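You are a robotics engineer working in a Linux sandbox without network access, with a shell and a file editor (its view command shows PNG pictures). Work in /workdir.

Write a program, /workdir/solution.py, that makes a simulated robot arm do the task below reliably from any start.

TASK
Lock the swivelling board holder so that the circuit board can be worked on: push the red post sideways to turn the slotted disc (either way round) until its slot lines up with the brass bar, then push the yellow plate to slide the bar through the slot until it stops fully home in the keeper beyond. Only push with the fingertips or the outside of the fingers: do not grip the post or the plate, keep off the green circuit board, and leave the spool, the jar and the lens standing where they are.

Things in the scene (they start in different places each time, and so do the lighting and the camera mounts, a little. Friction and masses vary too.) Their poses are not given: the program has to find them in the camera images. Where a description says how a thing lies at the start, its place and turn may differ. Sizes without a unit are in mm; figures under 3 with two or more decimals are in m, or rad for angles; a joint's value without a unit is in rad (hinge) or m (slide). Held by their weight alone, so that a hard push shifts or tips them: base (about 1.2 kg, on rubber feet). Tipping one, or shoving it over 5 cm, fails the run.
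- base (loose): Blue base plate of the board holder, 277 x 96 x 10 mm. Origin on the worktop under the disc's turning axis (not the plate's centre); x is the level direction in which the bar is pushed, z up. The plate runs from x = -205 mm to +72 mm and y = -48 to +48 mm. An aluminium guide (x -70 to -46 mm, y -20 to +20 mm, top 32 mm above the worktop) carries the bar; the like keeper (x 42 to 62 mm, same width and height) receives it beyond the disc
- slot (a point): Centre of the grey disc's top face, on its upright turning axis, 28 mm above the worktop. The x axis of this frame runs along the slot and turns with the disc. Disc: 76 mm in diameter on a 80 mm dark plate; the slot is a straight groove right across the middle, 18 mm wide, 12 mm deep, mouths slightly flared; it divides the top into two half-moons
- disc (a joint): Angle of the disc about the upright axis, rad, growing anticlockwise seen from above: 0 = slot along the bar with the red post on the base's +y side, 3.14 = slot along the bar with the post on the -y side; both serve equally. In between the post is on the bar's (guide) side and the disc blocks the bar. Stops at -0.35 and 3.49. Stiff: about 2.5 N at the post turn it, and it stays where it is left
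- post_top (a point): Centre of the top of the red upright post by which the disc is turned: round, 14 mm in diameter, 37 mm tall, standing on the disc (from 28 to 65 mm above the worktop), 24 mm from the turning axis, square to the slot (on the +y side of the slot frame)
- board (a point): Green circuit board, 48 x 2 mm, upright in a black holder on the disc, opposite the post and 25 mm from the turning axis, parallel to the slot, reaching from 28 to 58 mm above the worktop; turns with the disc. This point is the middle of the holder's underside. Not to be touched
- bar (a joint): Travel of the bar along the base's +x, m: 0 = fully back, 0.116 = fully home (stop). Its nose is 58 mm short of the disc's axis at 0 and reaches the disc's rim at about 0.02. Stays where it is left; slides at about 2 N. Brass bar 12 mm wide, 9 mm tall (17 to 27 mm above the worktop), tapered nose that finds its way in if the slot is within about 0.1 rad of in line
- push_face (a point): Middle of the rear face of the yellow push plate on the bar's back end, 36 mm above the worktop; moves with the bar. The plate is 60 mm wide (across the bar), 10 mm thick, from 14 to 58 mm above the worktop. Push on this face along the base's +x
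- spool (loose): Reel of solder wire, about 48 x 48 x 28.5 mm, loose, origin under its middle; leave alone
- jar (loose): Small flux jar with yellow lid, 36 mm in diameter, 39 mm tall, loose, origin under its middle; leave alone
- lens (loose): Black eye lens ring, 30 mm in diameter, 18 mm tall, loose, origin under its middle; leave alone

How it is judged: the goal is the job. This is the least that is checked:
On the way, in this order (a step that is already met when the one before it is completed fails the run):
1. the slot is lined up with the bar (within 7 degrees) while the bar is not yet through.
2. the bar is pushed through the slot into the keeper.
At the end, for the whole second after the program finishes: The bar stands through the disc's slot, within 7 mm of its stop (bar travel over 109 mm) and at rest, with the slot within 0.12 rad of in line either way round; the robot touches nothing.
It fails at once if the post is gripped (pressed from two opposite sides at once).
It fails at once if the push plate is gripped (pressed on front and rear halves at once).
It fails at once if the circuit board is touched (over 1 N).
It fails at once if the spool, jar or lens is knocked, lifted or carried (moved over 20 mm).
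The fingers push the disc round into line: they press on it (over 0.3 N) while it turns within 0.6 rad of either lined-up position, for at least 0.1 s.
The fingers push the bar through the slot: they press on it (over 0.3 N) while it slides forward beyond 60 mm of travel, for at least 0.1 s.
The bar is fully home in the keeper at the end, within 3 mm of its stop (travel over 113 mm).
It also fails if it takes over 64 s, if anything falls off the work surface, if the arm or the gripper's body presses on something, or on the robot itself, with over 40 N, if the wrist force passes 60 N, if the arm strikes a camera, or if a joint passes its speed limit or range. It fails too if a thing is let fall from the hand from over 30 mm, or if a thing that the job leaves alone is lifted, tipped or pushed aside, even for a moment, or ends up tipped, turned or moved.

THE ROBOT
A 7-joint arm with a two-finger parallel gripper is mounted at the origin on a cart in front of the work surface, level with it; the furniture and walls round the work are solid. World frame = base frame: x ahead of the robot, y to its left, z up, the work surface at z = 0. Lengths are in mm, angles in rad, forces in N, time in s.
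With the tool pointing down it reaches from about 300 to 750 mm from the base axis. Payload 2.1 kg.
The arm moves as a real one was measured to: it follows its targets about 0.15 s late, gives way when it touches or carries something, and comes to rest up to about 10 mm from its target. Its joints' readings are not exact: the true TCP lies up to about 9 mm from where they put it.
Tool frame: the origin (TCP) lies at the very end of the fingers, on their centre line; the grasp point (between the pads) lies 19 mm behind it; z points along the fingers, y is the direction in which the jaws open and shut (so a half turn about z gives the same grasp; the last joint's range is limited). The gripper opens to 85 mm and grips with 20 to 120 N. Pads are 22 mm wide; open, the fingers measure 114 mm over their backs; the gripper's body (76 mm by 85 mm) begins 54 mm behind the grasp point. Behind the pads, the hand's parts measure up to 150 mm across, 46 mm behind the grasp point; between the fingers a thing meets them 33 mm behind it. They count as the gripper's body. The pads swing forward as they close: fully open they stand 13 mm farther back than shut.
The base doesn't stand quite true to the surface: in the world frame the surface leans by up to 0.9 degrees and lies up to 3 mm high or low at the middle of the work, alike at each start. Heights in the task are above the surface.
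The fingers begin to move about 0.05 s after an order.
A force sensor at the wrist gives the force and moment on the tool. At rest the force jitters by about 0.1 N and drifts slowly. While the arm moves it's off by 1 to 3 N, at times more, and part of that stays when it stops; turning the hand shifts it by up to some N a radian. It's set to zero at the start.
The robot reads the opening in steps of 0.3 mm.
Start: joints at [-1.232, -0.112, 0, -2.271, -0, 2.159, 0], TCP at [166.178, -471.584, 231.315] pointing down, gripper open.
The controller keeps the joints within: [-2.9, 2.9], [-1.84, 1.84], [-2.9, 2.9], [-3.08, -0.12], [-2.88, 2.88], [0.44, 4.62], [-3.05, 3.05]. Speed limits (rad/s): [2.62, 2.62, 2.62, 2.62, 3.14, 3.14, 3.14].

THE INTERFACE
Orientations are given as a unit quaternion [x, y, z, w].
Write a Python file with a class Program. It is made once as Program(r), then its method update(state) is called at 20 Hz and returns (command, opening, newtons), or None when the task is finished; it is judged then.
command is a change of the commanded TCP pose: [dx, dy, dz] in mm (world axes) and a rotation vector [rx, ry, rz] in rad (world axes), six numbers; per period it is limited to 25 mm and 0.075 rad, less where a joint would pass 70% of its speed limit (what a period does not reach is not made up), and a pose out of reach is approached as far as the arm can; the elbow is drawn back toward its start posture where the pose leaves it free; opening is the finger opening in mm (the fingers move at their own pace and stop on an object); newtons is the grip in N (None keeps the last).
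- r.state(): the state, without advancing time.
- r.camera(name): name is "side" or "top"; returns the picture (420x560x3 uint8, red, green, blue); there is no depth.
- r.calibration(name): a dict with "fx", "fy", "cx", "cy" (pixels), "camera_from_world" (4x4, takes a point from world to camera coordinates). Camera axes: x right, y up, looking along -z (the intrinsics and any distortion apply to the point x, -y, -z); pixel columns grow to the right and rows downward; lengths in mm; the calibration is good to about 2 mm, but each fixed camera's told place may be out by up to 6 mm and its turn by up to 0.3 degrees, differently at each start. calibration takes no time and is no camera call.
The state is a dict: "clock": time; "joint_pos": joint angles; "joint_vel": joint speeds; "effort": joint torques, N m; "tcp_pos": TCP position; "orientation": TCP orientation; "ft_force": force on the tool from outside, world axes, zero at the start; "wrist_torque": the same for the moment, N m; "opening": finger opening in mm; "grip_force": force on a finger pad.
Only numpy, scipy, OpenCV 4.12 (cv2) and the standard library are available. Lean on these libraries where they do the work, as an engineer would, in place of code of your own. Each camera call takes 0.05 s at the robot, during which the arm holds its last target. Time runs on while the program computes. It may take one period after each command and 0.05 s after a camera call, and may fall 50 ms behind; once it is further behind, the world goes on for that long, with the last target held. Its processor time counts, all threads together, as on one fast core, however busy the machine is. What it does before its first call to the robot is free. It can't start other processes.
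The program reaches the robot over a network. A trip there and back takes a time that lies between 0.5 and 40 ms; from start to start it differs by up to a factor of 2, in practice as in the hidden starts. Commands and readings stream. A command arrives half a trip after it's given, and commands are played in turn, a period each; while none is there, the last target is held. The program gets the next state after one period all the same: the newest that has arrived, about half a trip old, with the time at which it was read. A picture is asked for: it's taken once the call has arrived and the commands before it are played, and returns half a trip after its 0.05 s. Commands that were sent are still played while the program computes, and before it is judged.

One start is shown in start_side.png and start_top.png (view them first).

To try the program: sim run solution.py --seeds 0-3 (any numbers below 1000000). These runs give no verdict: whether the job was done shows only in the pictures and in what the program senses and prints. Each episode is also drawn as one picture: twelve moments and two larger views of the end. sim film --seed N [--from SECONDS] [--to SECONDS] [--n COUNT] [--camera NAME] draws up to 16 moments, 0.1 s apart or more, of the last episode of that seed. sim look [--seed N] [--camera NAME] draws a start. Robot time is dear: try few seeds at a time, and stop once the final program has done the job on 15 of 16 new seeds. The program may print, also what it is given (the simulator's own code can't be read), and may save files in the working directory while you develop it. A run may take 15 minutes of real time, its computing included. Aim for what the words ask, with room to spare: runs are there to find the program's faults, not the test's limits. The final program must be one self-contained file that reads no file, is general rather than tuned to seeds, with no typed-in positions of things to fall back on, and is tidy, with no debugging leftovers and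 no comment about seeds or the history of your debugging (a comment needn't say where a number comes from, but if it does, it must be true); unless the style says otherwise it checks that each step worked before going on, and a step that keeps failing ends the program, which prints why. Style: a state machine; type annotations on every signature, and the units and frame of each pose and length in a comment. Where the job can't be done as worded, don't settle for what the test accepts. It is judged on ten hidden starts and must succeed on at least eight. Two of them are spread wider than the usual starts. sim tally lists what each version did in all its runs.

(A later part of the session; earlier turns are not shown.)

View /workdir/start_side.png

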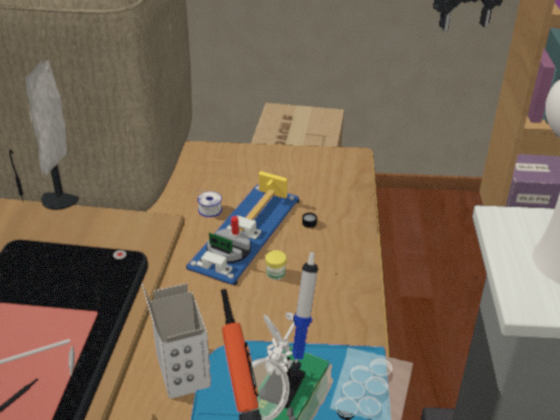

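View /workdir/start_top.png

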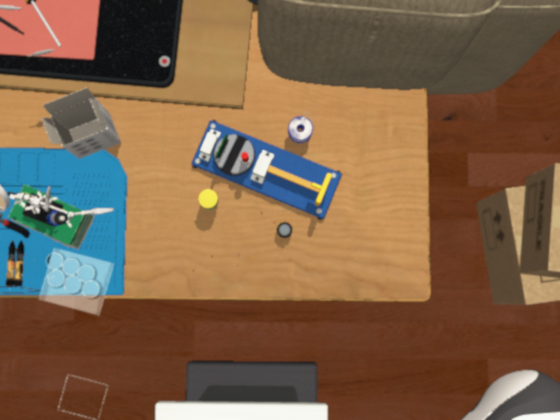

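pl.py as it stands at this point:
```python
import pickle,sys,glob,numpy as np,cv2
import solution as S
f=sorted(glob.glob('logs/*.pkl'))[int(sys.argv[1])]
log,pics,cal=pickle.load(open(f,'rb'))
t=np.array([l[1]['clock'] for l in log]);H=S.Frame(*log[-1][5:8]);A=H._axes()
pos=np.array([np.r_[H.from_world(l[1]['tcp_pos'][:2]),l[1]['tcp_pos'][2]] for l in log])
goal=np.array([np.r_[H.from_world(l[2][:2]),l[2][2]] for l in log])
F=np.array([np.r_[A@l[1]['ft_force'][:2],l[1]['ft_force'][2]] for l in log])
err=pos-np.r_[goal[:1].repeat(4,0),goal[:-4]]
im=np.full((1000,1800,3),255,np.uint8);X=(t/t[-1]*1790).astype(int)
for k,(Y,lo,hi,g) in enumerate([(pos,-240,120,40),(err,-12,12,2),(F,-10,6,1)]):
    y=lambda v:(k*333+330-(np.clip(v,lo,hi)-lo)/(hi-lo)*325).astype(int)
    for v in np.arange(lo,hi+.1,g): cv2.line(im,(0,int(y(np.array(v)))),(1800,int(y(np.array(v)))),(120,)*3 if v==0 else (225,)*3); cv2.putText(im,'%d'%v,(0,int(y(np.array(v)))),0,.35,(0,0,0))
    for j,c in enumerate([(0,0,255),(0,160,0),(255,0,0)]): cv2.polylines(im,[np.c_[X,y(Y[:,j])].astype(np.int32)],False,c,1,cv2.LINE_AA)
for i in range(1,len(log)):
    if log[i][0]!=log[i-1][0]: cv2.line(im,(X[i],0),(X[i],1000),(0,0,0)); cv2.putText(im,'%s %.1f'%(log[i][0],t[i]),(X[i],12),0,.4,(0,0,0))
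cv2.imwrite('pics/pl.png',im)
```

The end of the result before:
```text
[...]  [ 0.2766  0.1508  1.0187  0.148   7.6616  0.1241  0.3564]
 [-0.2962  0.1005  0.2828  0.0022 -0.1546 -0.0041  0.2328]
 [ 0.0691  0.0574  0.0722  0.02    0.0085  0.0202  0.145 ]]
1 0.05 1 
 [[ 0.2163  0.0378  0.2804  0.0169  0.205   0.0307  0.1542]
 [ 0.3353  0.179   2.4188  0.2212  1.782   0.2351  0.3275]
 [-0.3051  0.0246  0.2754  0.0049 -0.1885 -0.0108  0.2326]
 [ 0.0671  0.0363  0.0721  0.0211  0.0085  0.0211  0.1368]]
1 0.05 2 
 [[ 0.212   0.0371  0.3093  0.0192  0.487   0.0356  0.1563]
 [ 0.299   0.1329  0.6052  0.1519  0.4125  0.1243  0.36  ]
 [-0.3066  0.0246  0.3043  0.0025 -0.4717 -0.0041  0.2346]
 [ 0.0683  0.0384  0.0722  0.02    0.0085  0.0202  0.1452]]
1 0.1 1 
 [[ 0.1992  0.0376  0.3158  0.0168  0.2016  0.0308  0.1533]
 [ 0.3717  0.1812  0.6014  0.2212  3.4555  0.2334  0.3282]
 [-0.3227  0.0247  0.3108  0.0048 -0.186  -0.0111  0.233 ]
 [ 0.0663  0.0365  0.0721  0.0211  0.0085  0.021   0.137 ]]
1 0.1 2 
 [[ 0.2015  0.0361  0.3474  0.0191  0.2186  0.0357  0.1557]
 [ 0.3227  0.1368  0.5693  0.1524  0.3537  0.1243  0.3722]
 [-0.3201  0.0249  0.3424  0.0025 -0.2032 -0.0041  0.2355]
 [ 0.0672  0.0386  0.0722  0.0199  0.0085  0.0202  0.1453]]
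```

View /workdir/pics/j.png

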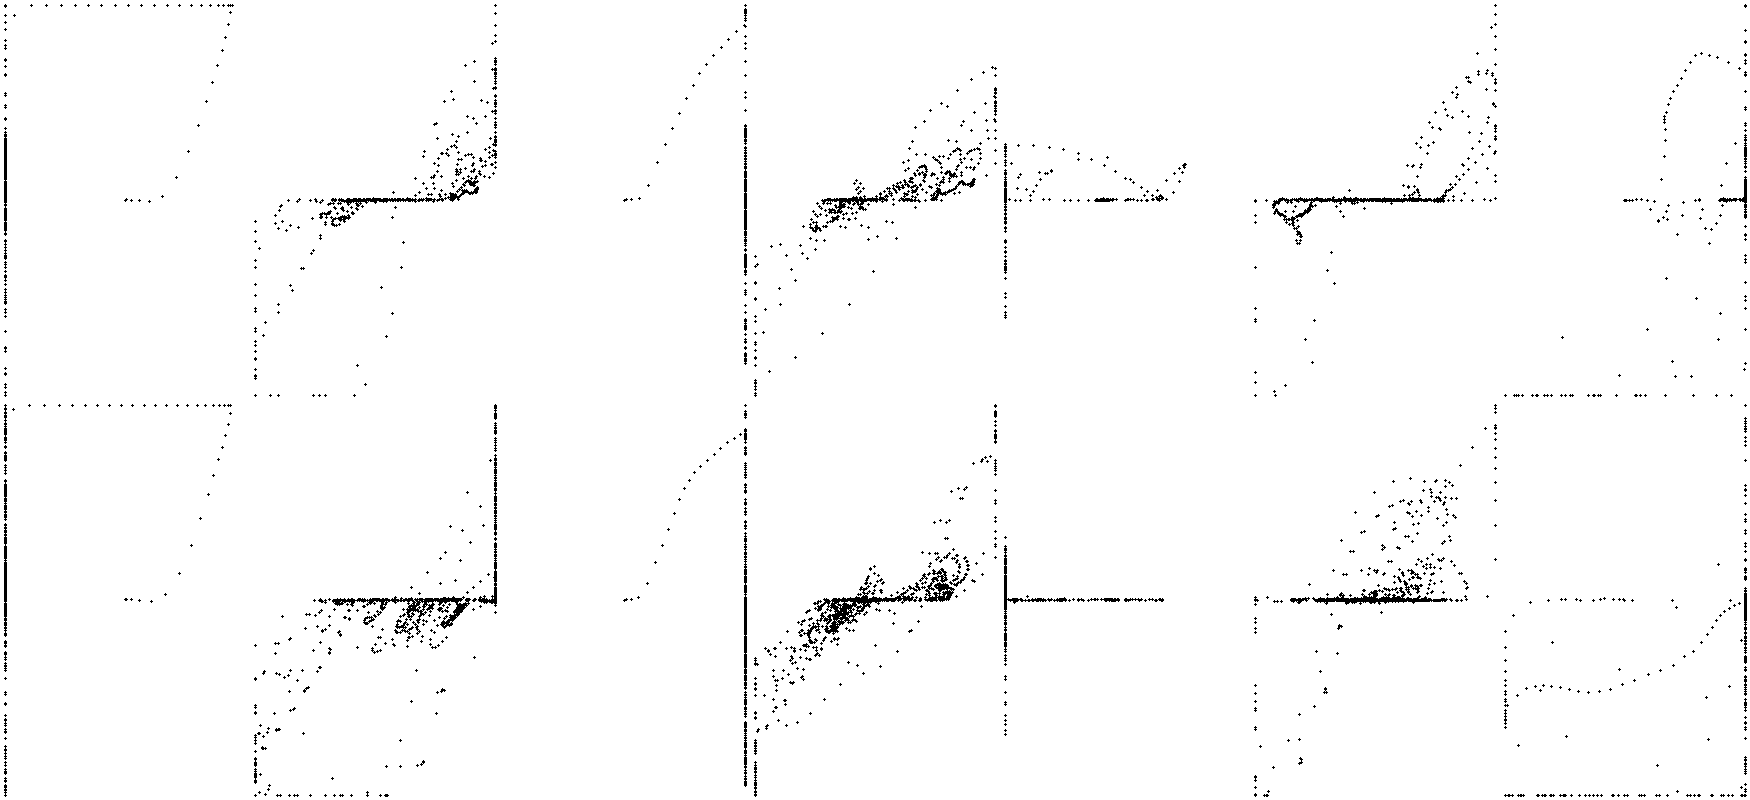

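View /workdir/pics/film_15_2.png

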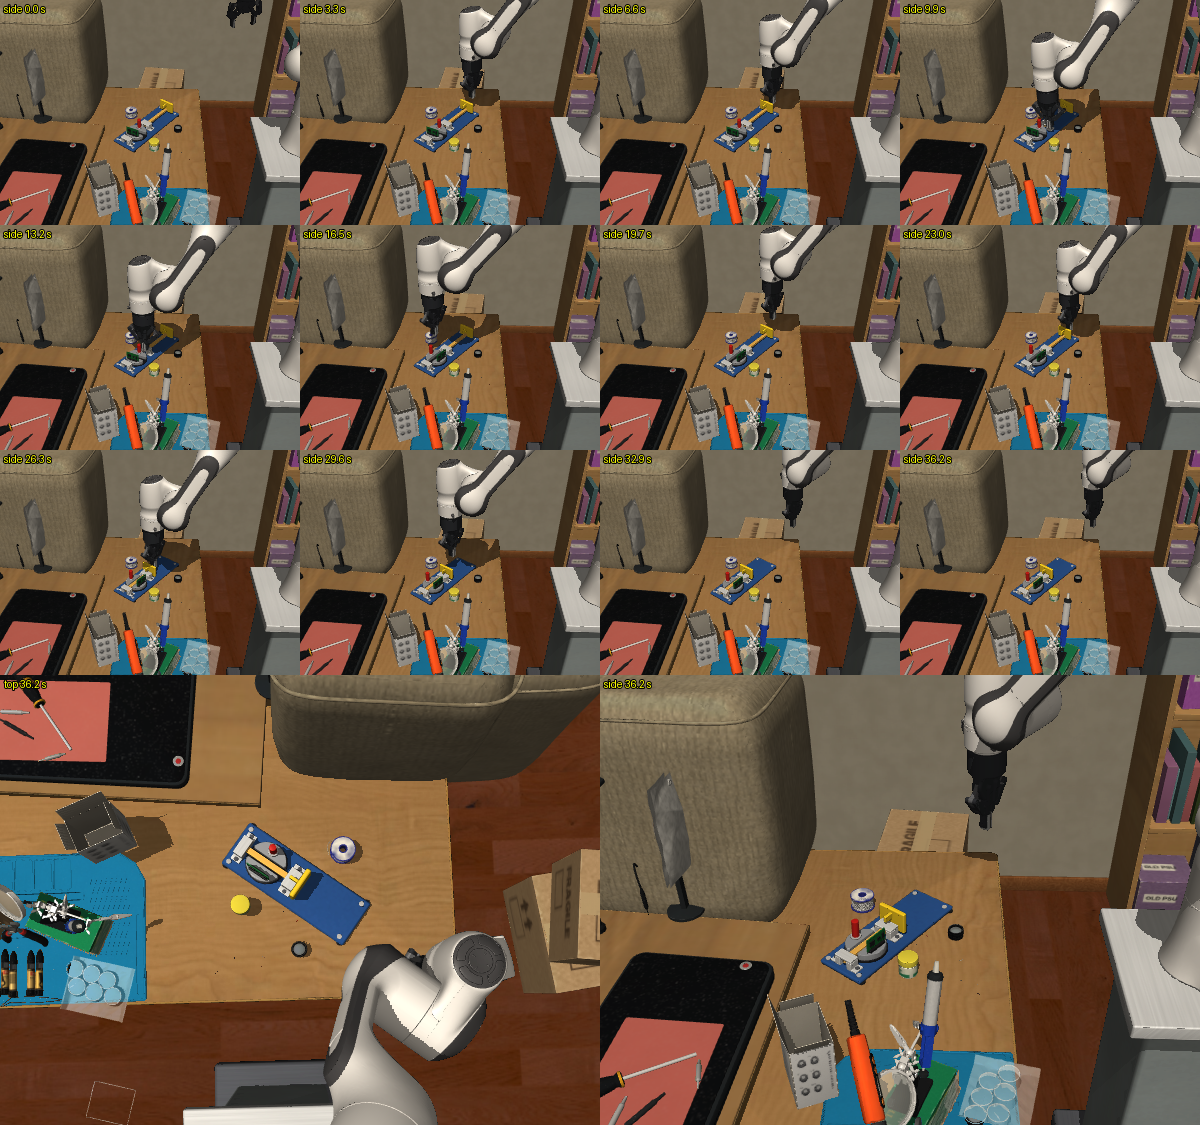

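```bash
cd /workdir; cat > gt.txt <<'E'

import pickle
class Arm2(Arm):
    kp=0;ki=.15;lag=3
    def command(self, goal, yaw, trim=True):
        if not hasattr(self,'h'): self.h=[self.goal]*6
        error=np.clip(self.h[-self.lag]-self.position,-6,6) if trim else np.zeros(3)
        self._trim=np.clip(self._trim+self.ki*error,-14,14)
        self.goal, self.goal_yaw = np.array(goal, float), yaw
        self.h.append(self.goal)
        target, turn = self.goal + self._trim+self.kp*error, pointing_down(yaw)
        change = np.r_[target - self._sent, (turn * self._sent_turn.inv()).as_rotvec()]
        self._sent, self._sent_turn = target, turn
        return change
class Program(Program):
    def __init__(s,r):
        super().__init__(r); s.arm=Arm2(r.state()); s._log=[]; s.tag='go'
    def run(s):
        yield from s.find_holder(); a=s.arm; s.sense=1.
        for a.kp,a.ki in [(1,.2),(2,.3),(3,.4)]:
            s.tag='mv'
            th=1.3;yaw=s.hand_yaw(th,0);c=s.behind_post(th);spot=c-10*unit(th)
            yield from a.move(s.to_arm(spot,135),330,yaw)
            s.tag='kp%g'%a.kp
            for _ in range(8): yield a.command(a.goal,yaw)
            yield from a.move(s.to_arm(spot,95),70)
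            for _ in range(12): yield a.command(a.goal,yaw)
            s.tag='line'
            for d in np.arange(10,0,-.6): yield a.command(s.to_arm(c-d*unit(th),95),yaw)
            s.tag='arc';an=th
            while an>0:
                an-=np.clip(1.5*an*24,3,12)*.05/24
                yield a.command(s.to_arm(s.behind_post(an),95),yaw+an-th)
            s.tag='hold'
            for _ in range(10): yield a.command(a.goal,a.goal_yaw)
    def update(s,st):
        out=super().update(st)
        s._log.append((s.tag,st,s.arm.goal.copy(),s.arm._trim.copy(),s.offset.copy(),s.holder.x,s.holder.y,s.holder.yaw,s.arm.goal_yaw))
        if out is None: pickle.dump((s._log,[],s.calibration),open('/workdir/logs/%d.pkl'%__import__('time').time_ns(),'wb'))
        return out
E
cat solution.py gt.txt > gt.py; sim run gt.py --seeds 2; python3 pl.py -1
```

View /workdir/pics/pl.png

```text
seed 2: ran (27.22 s)
  peaks (forces smoothed over 0.04 s; joint_speed as a share of its limit): {'wrist_N': 24.97, 'joint_speed': 0.45}
seed 2 drawn, picture: /workdir/pics/film_16_2.png
1 run
```

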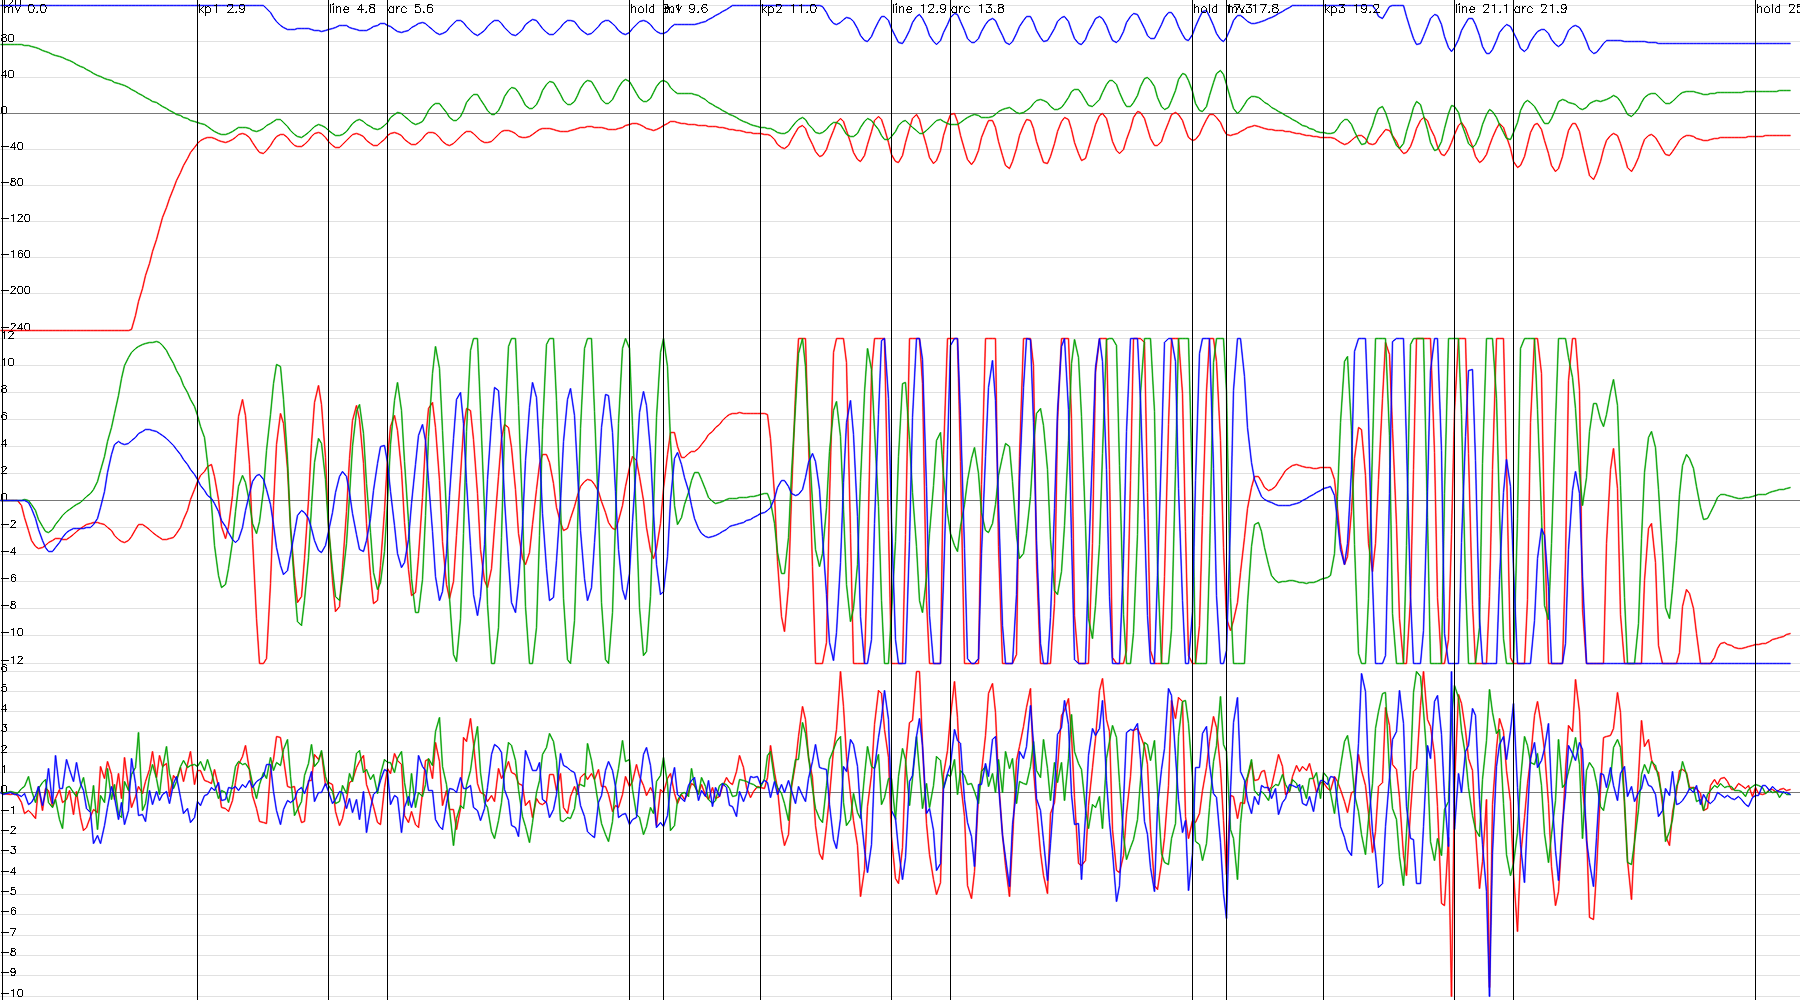

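```bash
cd /workdir; cat > an2.py <<'E'
import pickle,glob,numpy as np,solution as S
np.set_printoptions(precision=1,suppress=True,linewidth=200)
fs=sorted(glob.glob('logs/*.pkl'))
log,pics,cal=pickle.load(open(fs[0],'rb'))
for im in pics[:3]:
    v=S.View(im,cal);h=S.fit_holder(v,S.spot_holder(v));print(h,S.measure_plate(v,h),S.measure_post(v,h))
def show(log,a,b):
    H=S.Frame(*log[5][5:8])
    for l in log:
        if a<l[1]['clock']<b: print('%.2f'%l[1]['clock'],H.from_world(l[1]['tcp_pos'][:2]),l[1]['tcp_pos'][2:],H._axes()@l[1]['ft_force'][:2],l[1]['ft_force'][2:],l[1]['opening'],round(l[1]['grip_force'],1))
show(log,5.7,6.6);print();show(log,22.5,23.1);print();show(log,26,26.7)
log,pics,cal=pickle.load(open(fs[1],'rb'));print();show(log,5.9,7);print();show(log,11.3,13.9)
E
python3 an2.py
```

```text
Frame(x=np.float64(592.488907820949), y=np.float64(-16.00503961475136), yaw=np.float64(0.9399811216386986)) -189.2834890663647 1.7687428507763547
Frame(x=np.float64(592.4965295066149), y=np.float64(-16.0017359027241), yaw=np.float64(0.9399221834361379)) -189.1589503101376 3.1390695302644396
Frame(x=np.float64(603.0599614961463), y=np.float64(-2.293493810716663), yaw=np.float64(0.9399011467514631)) -82.96978981214707 3.145539630556149
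5.71 [-212.2    2.4] [40.6] [ 0.4 -0.4] [0.1] 0.0 0.0
5.76 [-211.5    2.6] [40.6] [ 0.1 -0.3] [0.2] 0.0 0.0
5.81 [-210.9    2.8] [40.6] [0.3 0.1] [-0.2] 0.0 0.0
5.86 [-210.3    3. ] [40.6] [-0.3 -0. ] [0.1] 0.0 0.0
5.91 [-209.7    3. ] [40.6] [-0.  -0.1] [0.1] 0.0 0.0
5.96 [-209.1    2.9] [40.8] [0.2 0.5] [-0.2] 0.0 0.0
6.01 [-208.4    2.6] [41.] [0.1 0.2] [-0.2] 0.0 0.0
6.06 [-207.7    2.2] [41.3] [-0.   0.3] [0.4] 0.0 0.0
6.11 [-206.9    1.8] [41.7] [-0.3  0.3] [-0.2] -0.0 0.4
6.16 [-206.6    1.8] [41.7] [-1.4  0.8] [-1.] -0.0 1.0
6.21 [-206.7    1.8] [41.7] [-1.   0.8] [-0.6] -0.0 0.5
6.26 [-206.6    1.8] [41.7] [-1.5  0.5] [-0.3] -0.0 1.0
6.31 [-207.     1.8] [41.6] [0.6 0.1] [-0.1] -0.0 0.0
6.36 [-207.7    1.7] [41.6] [0.7 0.5] [-0.1] 0.0 0.0
6.41 [-209.     1.6] [41.4] [0.5 0.1] [-0.1] 0.0 0.0
6.46 [-211.2    1.5] [41.1] [1.  0.2] [0.3] 0.0 0.0
6.51 [-214.1    1.4] [40.7] [ 0.3 -0.1] [0.2] 0.0 0.0
6.56 [-217.1    1.3] [40.3] [ 0.2 -0.7] [-0.5] 0.0 0.0

22.52 [-212.4    3.7] [40.5] [0.2 0. ] [-0.2] 0.0 0.0
22.57 [-210.7    4.2] [40.6] [-0.2 -0.6] [-0.] 0.0 0.0
22.62 [-208.8    4.7] [40.6] [-0.2 -0.3] [0.4] 0.0 0.0
22.68 [-206.7    5.1] [40.6] [-1.5 -0.4] [-0.4] -0.0 1.2
22.73 [-204.9    5.2] [40.8] [-1.6 -0.7] [-1.5] -0.0 1.0
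22.77 [-203.4    5.3] [41.] [-2.3 -0.5] [-1.6] -0.0 1.0
22.82 [-202.     5.3] [41.2] [-1.9 -0.5] [-2.] -0.0 1.1
22.88 [-200.3    5.3] [41.5] [-2.1  0. ] [-2.2] -0.0 1.1
22.93 [-198.4    5.3] [41.8] [-2.5 -0.2] [-2.3] -0.0 1.1
22.98 [-196.1    5.3] [42.2] [-2.8  0.1] [-2.6] -0.0 1.1
23.02 [-193.5    5.3] [42.6] [-2.8  0.1] [-1.7] -0.0 1.1
23.07 [-190.9    5.3] [43.1] [-2.3  0.3] [-2.4] -0.0 1.1

26.02 [-99.3   2. ] [39.5] [-1.8 -1.9] [0.1] -0.0 1.0
26.07 [-98.8   2. ] [39.5] [-2.1 -1.9] [0.] -0.0 1.0
26.12 [-98.4   2.1] [39.6] [-2.1 -1.8] [-0.1] -0.0 1.0
26.18 [-98.    2.1] [39.6] [-4.1 -2.6] [-0.] -0.0 2.3
26.23 [-98.1   2.1] [39.6] [-3.2 -2. ] [-0.] -0.0 1.6
26.27 [-98.1   2.1] [39.6] [-3.3 -2. ] [-0.3] -0.0 1.6
26.32 [-98.1   2.1] [39.6] [-3.5 -1.9] [-0.2] -0.0 1.8
26.38 [-98.1   2.1] [39.6] [-3.9 -2. ] [-0.2] -0.0 1.9
26.43 [-98.    2.1] [39.6] [-4.3 -2.1] [-0.3] -0.0 2.2
26.48 [-98.    2.2] [39.6] [-4.7 -2.3] [-0.3] -0.0 2.4
26.52 [-97.9   2.2] [39.6] [-5.3 -2.2] [-0.2] -0.0 2.7
26.57 [-97.9   2.2] [39.6] [-5.3 -2.1] [-0.5] -0.0 2.6
26.62 [-97.5   2.3] [39.7] [-5.2 -1.9] [-0.1] -0.0 2.6
26.68 [-96.9   2.5] [39.7] [-5.  -1.7] [-0.4] -0.0 2.5

5.91 [-211.2    0.2] [40.] [-0.  1.] [-0.4] 0.0 0.0
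5.96 [-210.5    0.1] [39.9] [-0.1  0.4] [-0.3] 0.0 0.0
6.01 [-209.9    0.1] [39.9] [-0.1  0.9] [-0.5] 0.0 0.0
6.06 [-209.2    0. ] [39.8] [-0.2  0.9] [-0.1] 0.0 0.0
6.11 [-208.5   -0. ] [39.8] [-0.1  0.4] [0.] 0.0 0.0
6.16 [-207.7   -0. ] [39.8] [-0.3  0.6] [-0.2] 0.0 0.0
6.21 [-207.   -0.] [39.9] [-0.3  0.7] [0.] 0.0 0.0
6.26 [-206.3    0. ] [39.9] [0.4 0.7] [-0.1] 0.0 0.0
6.31 [-205.6    0. ] [39.9] [0.1 0.8] [-0.1] 0.0 0.0
6.36 [-204.8    0.1] [40.] [0.3 0.5] [-0.4] 0.0 0.0
6.41 [-204.6    0.1] [40.1] [-1.2 -0. ] [-1.3] -0.0 0.7
6.46 [-204.6    0.1] [40.] [-1.4  0.1] [-0.5] -0.0 0.6
6.51 [-204.6    0.1] [40.] [-1.8  0.3] [-0.3] -0.0 0.8
6.56 [-204.6    0.1] [40.] [-1.7  0.4] [-0.4] -0.0 1.0
6.61 [-204.8    0.2] [39.9] [0.3 0.2] [0.5] -0.0 0.0
6.66 [-205.2    0.9] [39.6] [1.  0.6] [-0.3] 0.0 0.0
6.71 [-206.3    1.6] [39.3] [0.9 0.8] [-0.5] 0.0 0.0
6.76 [-208.3    2.3] [39.2] [ 1.  -0.1] [0.] 0.0 0.0
6.81 [-211.1    3. ] [39.3] [0.2 0.3] [-0.4] 0.0 0.0
6.86 [-214.     3.8] [39.3] [0.2 0.7] [-0.7] 0.0 0.0
6.91 [-216.4    4.5] [39.3] [-0.7  0.4] [-0.3] 0.0 0.0
6.96 [-217.7    4.8] [39.3] [-0.3  0.8] [-0.2] 0.0 0.0

11.31 [-34.    4.2] [48.8] [-1.5 -0.8] [-2.3] -0.0 1.0
11.36 [-34.2   4.3] [48.9] [-1.1 -0.6] [-0.9] -0.0 0.6
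11.41 [-34.1   4.4] [48.9] [-1.2 -0.8] [-1.] -0.0 0.9
11.46 [-34.4   4.3] [48.8] [-0.3  0.7] [-0.2] -0.0 0.1
11.51 [-35.    4.7] [48.6] [-0.1  0.9] [-0.6] 0.0 0.0
11.56 [-35.5   4.9] [48.4] [-0.4  1.1] [-0.5] 0.0 0.0
11.61 [-35.8   5. ] [48.4] [-0.4  0.8] [-0.2] 0.0 0.0
11.66 [-35.8   4.9] [48.3] [-0.5  0.9] [-0.3] 0.0 0.0
11.71 [-35.5   4.8] [48.4] [-0.2  1. ] [-0.2] 0.0 0.0
11.76 [-35.1   4.7] [48.4] [-0.3  0.8] [-0.4] 0.0 0.0
11.81 [-34.7   4.6] [48.4] [-0.2  1.2] [-0.5] 0.0 0.0
11.86 [-34.5   4.6] [48.4] [-0.7  1. ] [-0.4] 0.0 0.2
11.91 [-34.6   4.6] [48.4] [-0.5  0.8] [-0.4] 0.0 0.0
11.96 [-34.6   4.4] [48.5] [-0.2  0.8] [-0.6] 0.0 0.0
12.01 [-34.5   4. ] [48.7] [-0.4  0.8] [-0.7] 0.0 0.0
12.06 [-34.4   3.5] [49.1] [-0.4  1. ] [-0.4] 0.0 0.0
12.11 [-34.2   3. ] [49.4] [-0.4  0.8] [-0.1] 0.0 0.0
12.16 [-34.    2.5] [49.8] [-0.4  0.7] [-0.4] 0.0 0.0
12.21 [-33.8   2. ] [50.1] [-0.3  1. ] [0.] 0.0 0.0
12.26 [-33.6   1.5] [50.3] [-0.3  0.8] [0.1] 0.0 0.0
12.31 [-33.5   1.2] [50.4] [-0.3  1. ] [-0.1] 0.0 0.0
12.36 [-33.4   0.8] [50.3] [-0.6  0.7] [-0.3] 0.0 0.0
12.41 [-33.3   0.6] [50.1] [-0.3  0.6] [-0.] 0.0 0.0
12.46 [-33.1   0.4] [49.7] [-0.4  0.8] [-0.5] 0.0 0.0
12.51 [-33.    0.3] [49.2] [-0.3  0.9] [-0.2] 0.0 0.0
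12.56 [-32.8   0.4] [48.7] [-0.1  0.4] [-0.2] 0.0 0.0
12.61 [-32.5   0.7] [48.1] [-0.3  0.7] [-0.5] 0.0 0.0
12.66 [-32.3   0.9] [47.7] [-0.5  1. ] [0.] 0.0 0.0
12.71 [-32.1   1.1] [47.3] [0.4 0.6] [-0.2] 0.0 0.0
12.76 [-31.8   1.2] [47.1] [-1.3  0.6] [-0.4] -0.0 0.3
12.81 [-31.6   1.4] [47.] [-1.4  0.7] [0.7] -0.0 0.5
12.86 [-31.7   1.8] [46.7] [-1.9  0.9] [0.8] -0.0 0.8
12.91 [-31.7   2.2] [46.4] [-2.1 -0.5] [1.3] -0.0 1.0
12.96 [-31.8   2.6] [45.9] [-2.9 -0.6] [2.4] -0.0 1.3
13.01 [-31.8   3. ] [45.5] [-3.4 -0.1] [3.1] -0.0 1.7
13.06 [-31.8   3.5] [45.] [-4.6 -0. ] [3.8] -0.0 1.9
13.11 [-31.7   4.3] [44.7] [-5.1  0.6] [3.6] -0.0 2.2
13.16 [-31.4   5.5] [44.7] [-5.3  0.2] [3.1] -0.0 2.4
13.21 [-30.9   7.1] [44.8] [-5.2  1. ] [1.8] -0.0 2.6
13.26 [-30.    8.9] [44.8] [-6.9  1.7] [1.7] -0.0 2.7
13.31 [-28.9  10.9] [44.9] [-6.8  1.4] [1.7] -0.0 2.7
13.36 [-27.5  13. ] [44.9] [-6.3  0.9] [2.6] -0.0 2.8
13.41 [-25.9  15. ] [44.9] [-6.3  1. ] [1.2] -0.0 2.7
13.46 [-24.1  16.9] [45.] [-5.5  0.2] [0.7] -0.0 2.6
13.51 [-22.2  18.6] [45.] [-4.6  0.5] [-0.9] -0.0 2.5
13.56 [-20.2  20.1] [45.1] [-5.4  1.6] [-2.4] -0.0 2.4
13.61 [-18.2  21.4] [45.1] [-4.9  1.3] [-2.6] -0.0 2.2
13.66 [-16.5  22.3] [45.2] [-4.2  0.9] [-1.5] -0.0 2.0
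13.71 [-15.2  22.9] [45.2] [-2.9  1.3] [-2.1] -0.0 1.8
13.76 [-15.2  23.2] [44.9] [0.3 1. ] [0.4] -0.0 0.1
13.81 [-16.8  23.3] [44.5] [-0.1  1. ] [0.1] -0.0 0.0
13.86 [-19.5  23.4] [44.3] [-0.3  1. ] [-0.5] 0.0 0.0
```

```bash
cd /workdir; cat > an3.py <<'E'
import pickle,glob,numpy as np,solution as S,cv2
np.set_printoptions(precision=0,suppress=True,linewidth=220)
log,pics,cal=pickle.load(open(sorted(glob.glob('logs/*.pkl'))[0],'rb'))
o=[]
for im in pics[1:3]:
    v=S.View(im,cal);h=S.fit_holder(v,S.spot_holder(v));print(h.from_world(v.centre[:2]))
    for z in (58,28):
        g=S.grid(np.arange(-220,90,.2),np.arange(-55,55,.2))
        c=np.ascontiguousarray(v.sample(im,h,g,z).transpose(1,0,2)[::-1,:,::-1])
        for x in ((-196,-186,-80,-70) if z==58 else (-70,-46,-38,0,38,42,62)): cv2.line(c,(int((x+220)*5),0),(int((x+220)*5),550),(255,0,255))
        o.append(c)
cv2.imwrite('pics/f.png',np.vstack([o[0],o[2],o[3]]))
E
python3 an3.py
```

View /workdir/pics/f.png

```text
[-190.  160.]
[-207.  161.]
```

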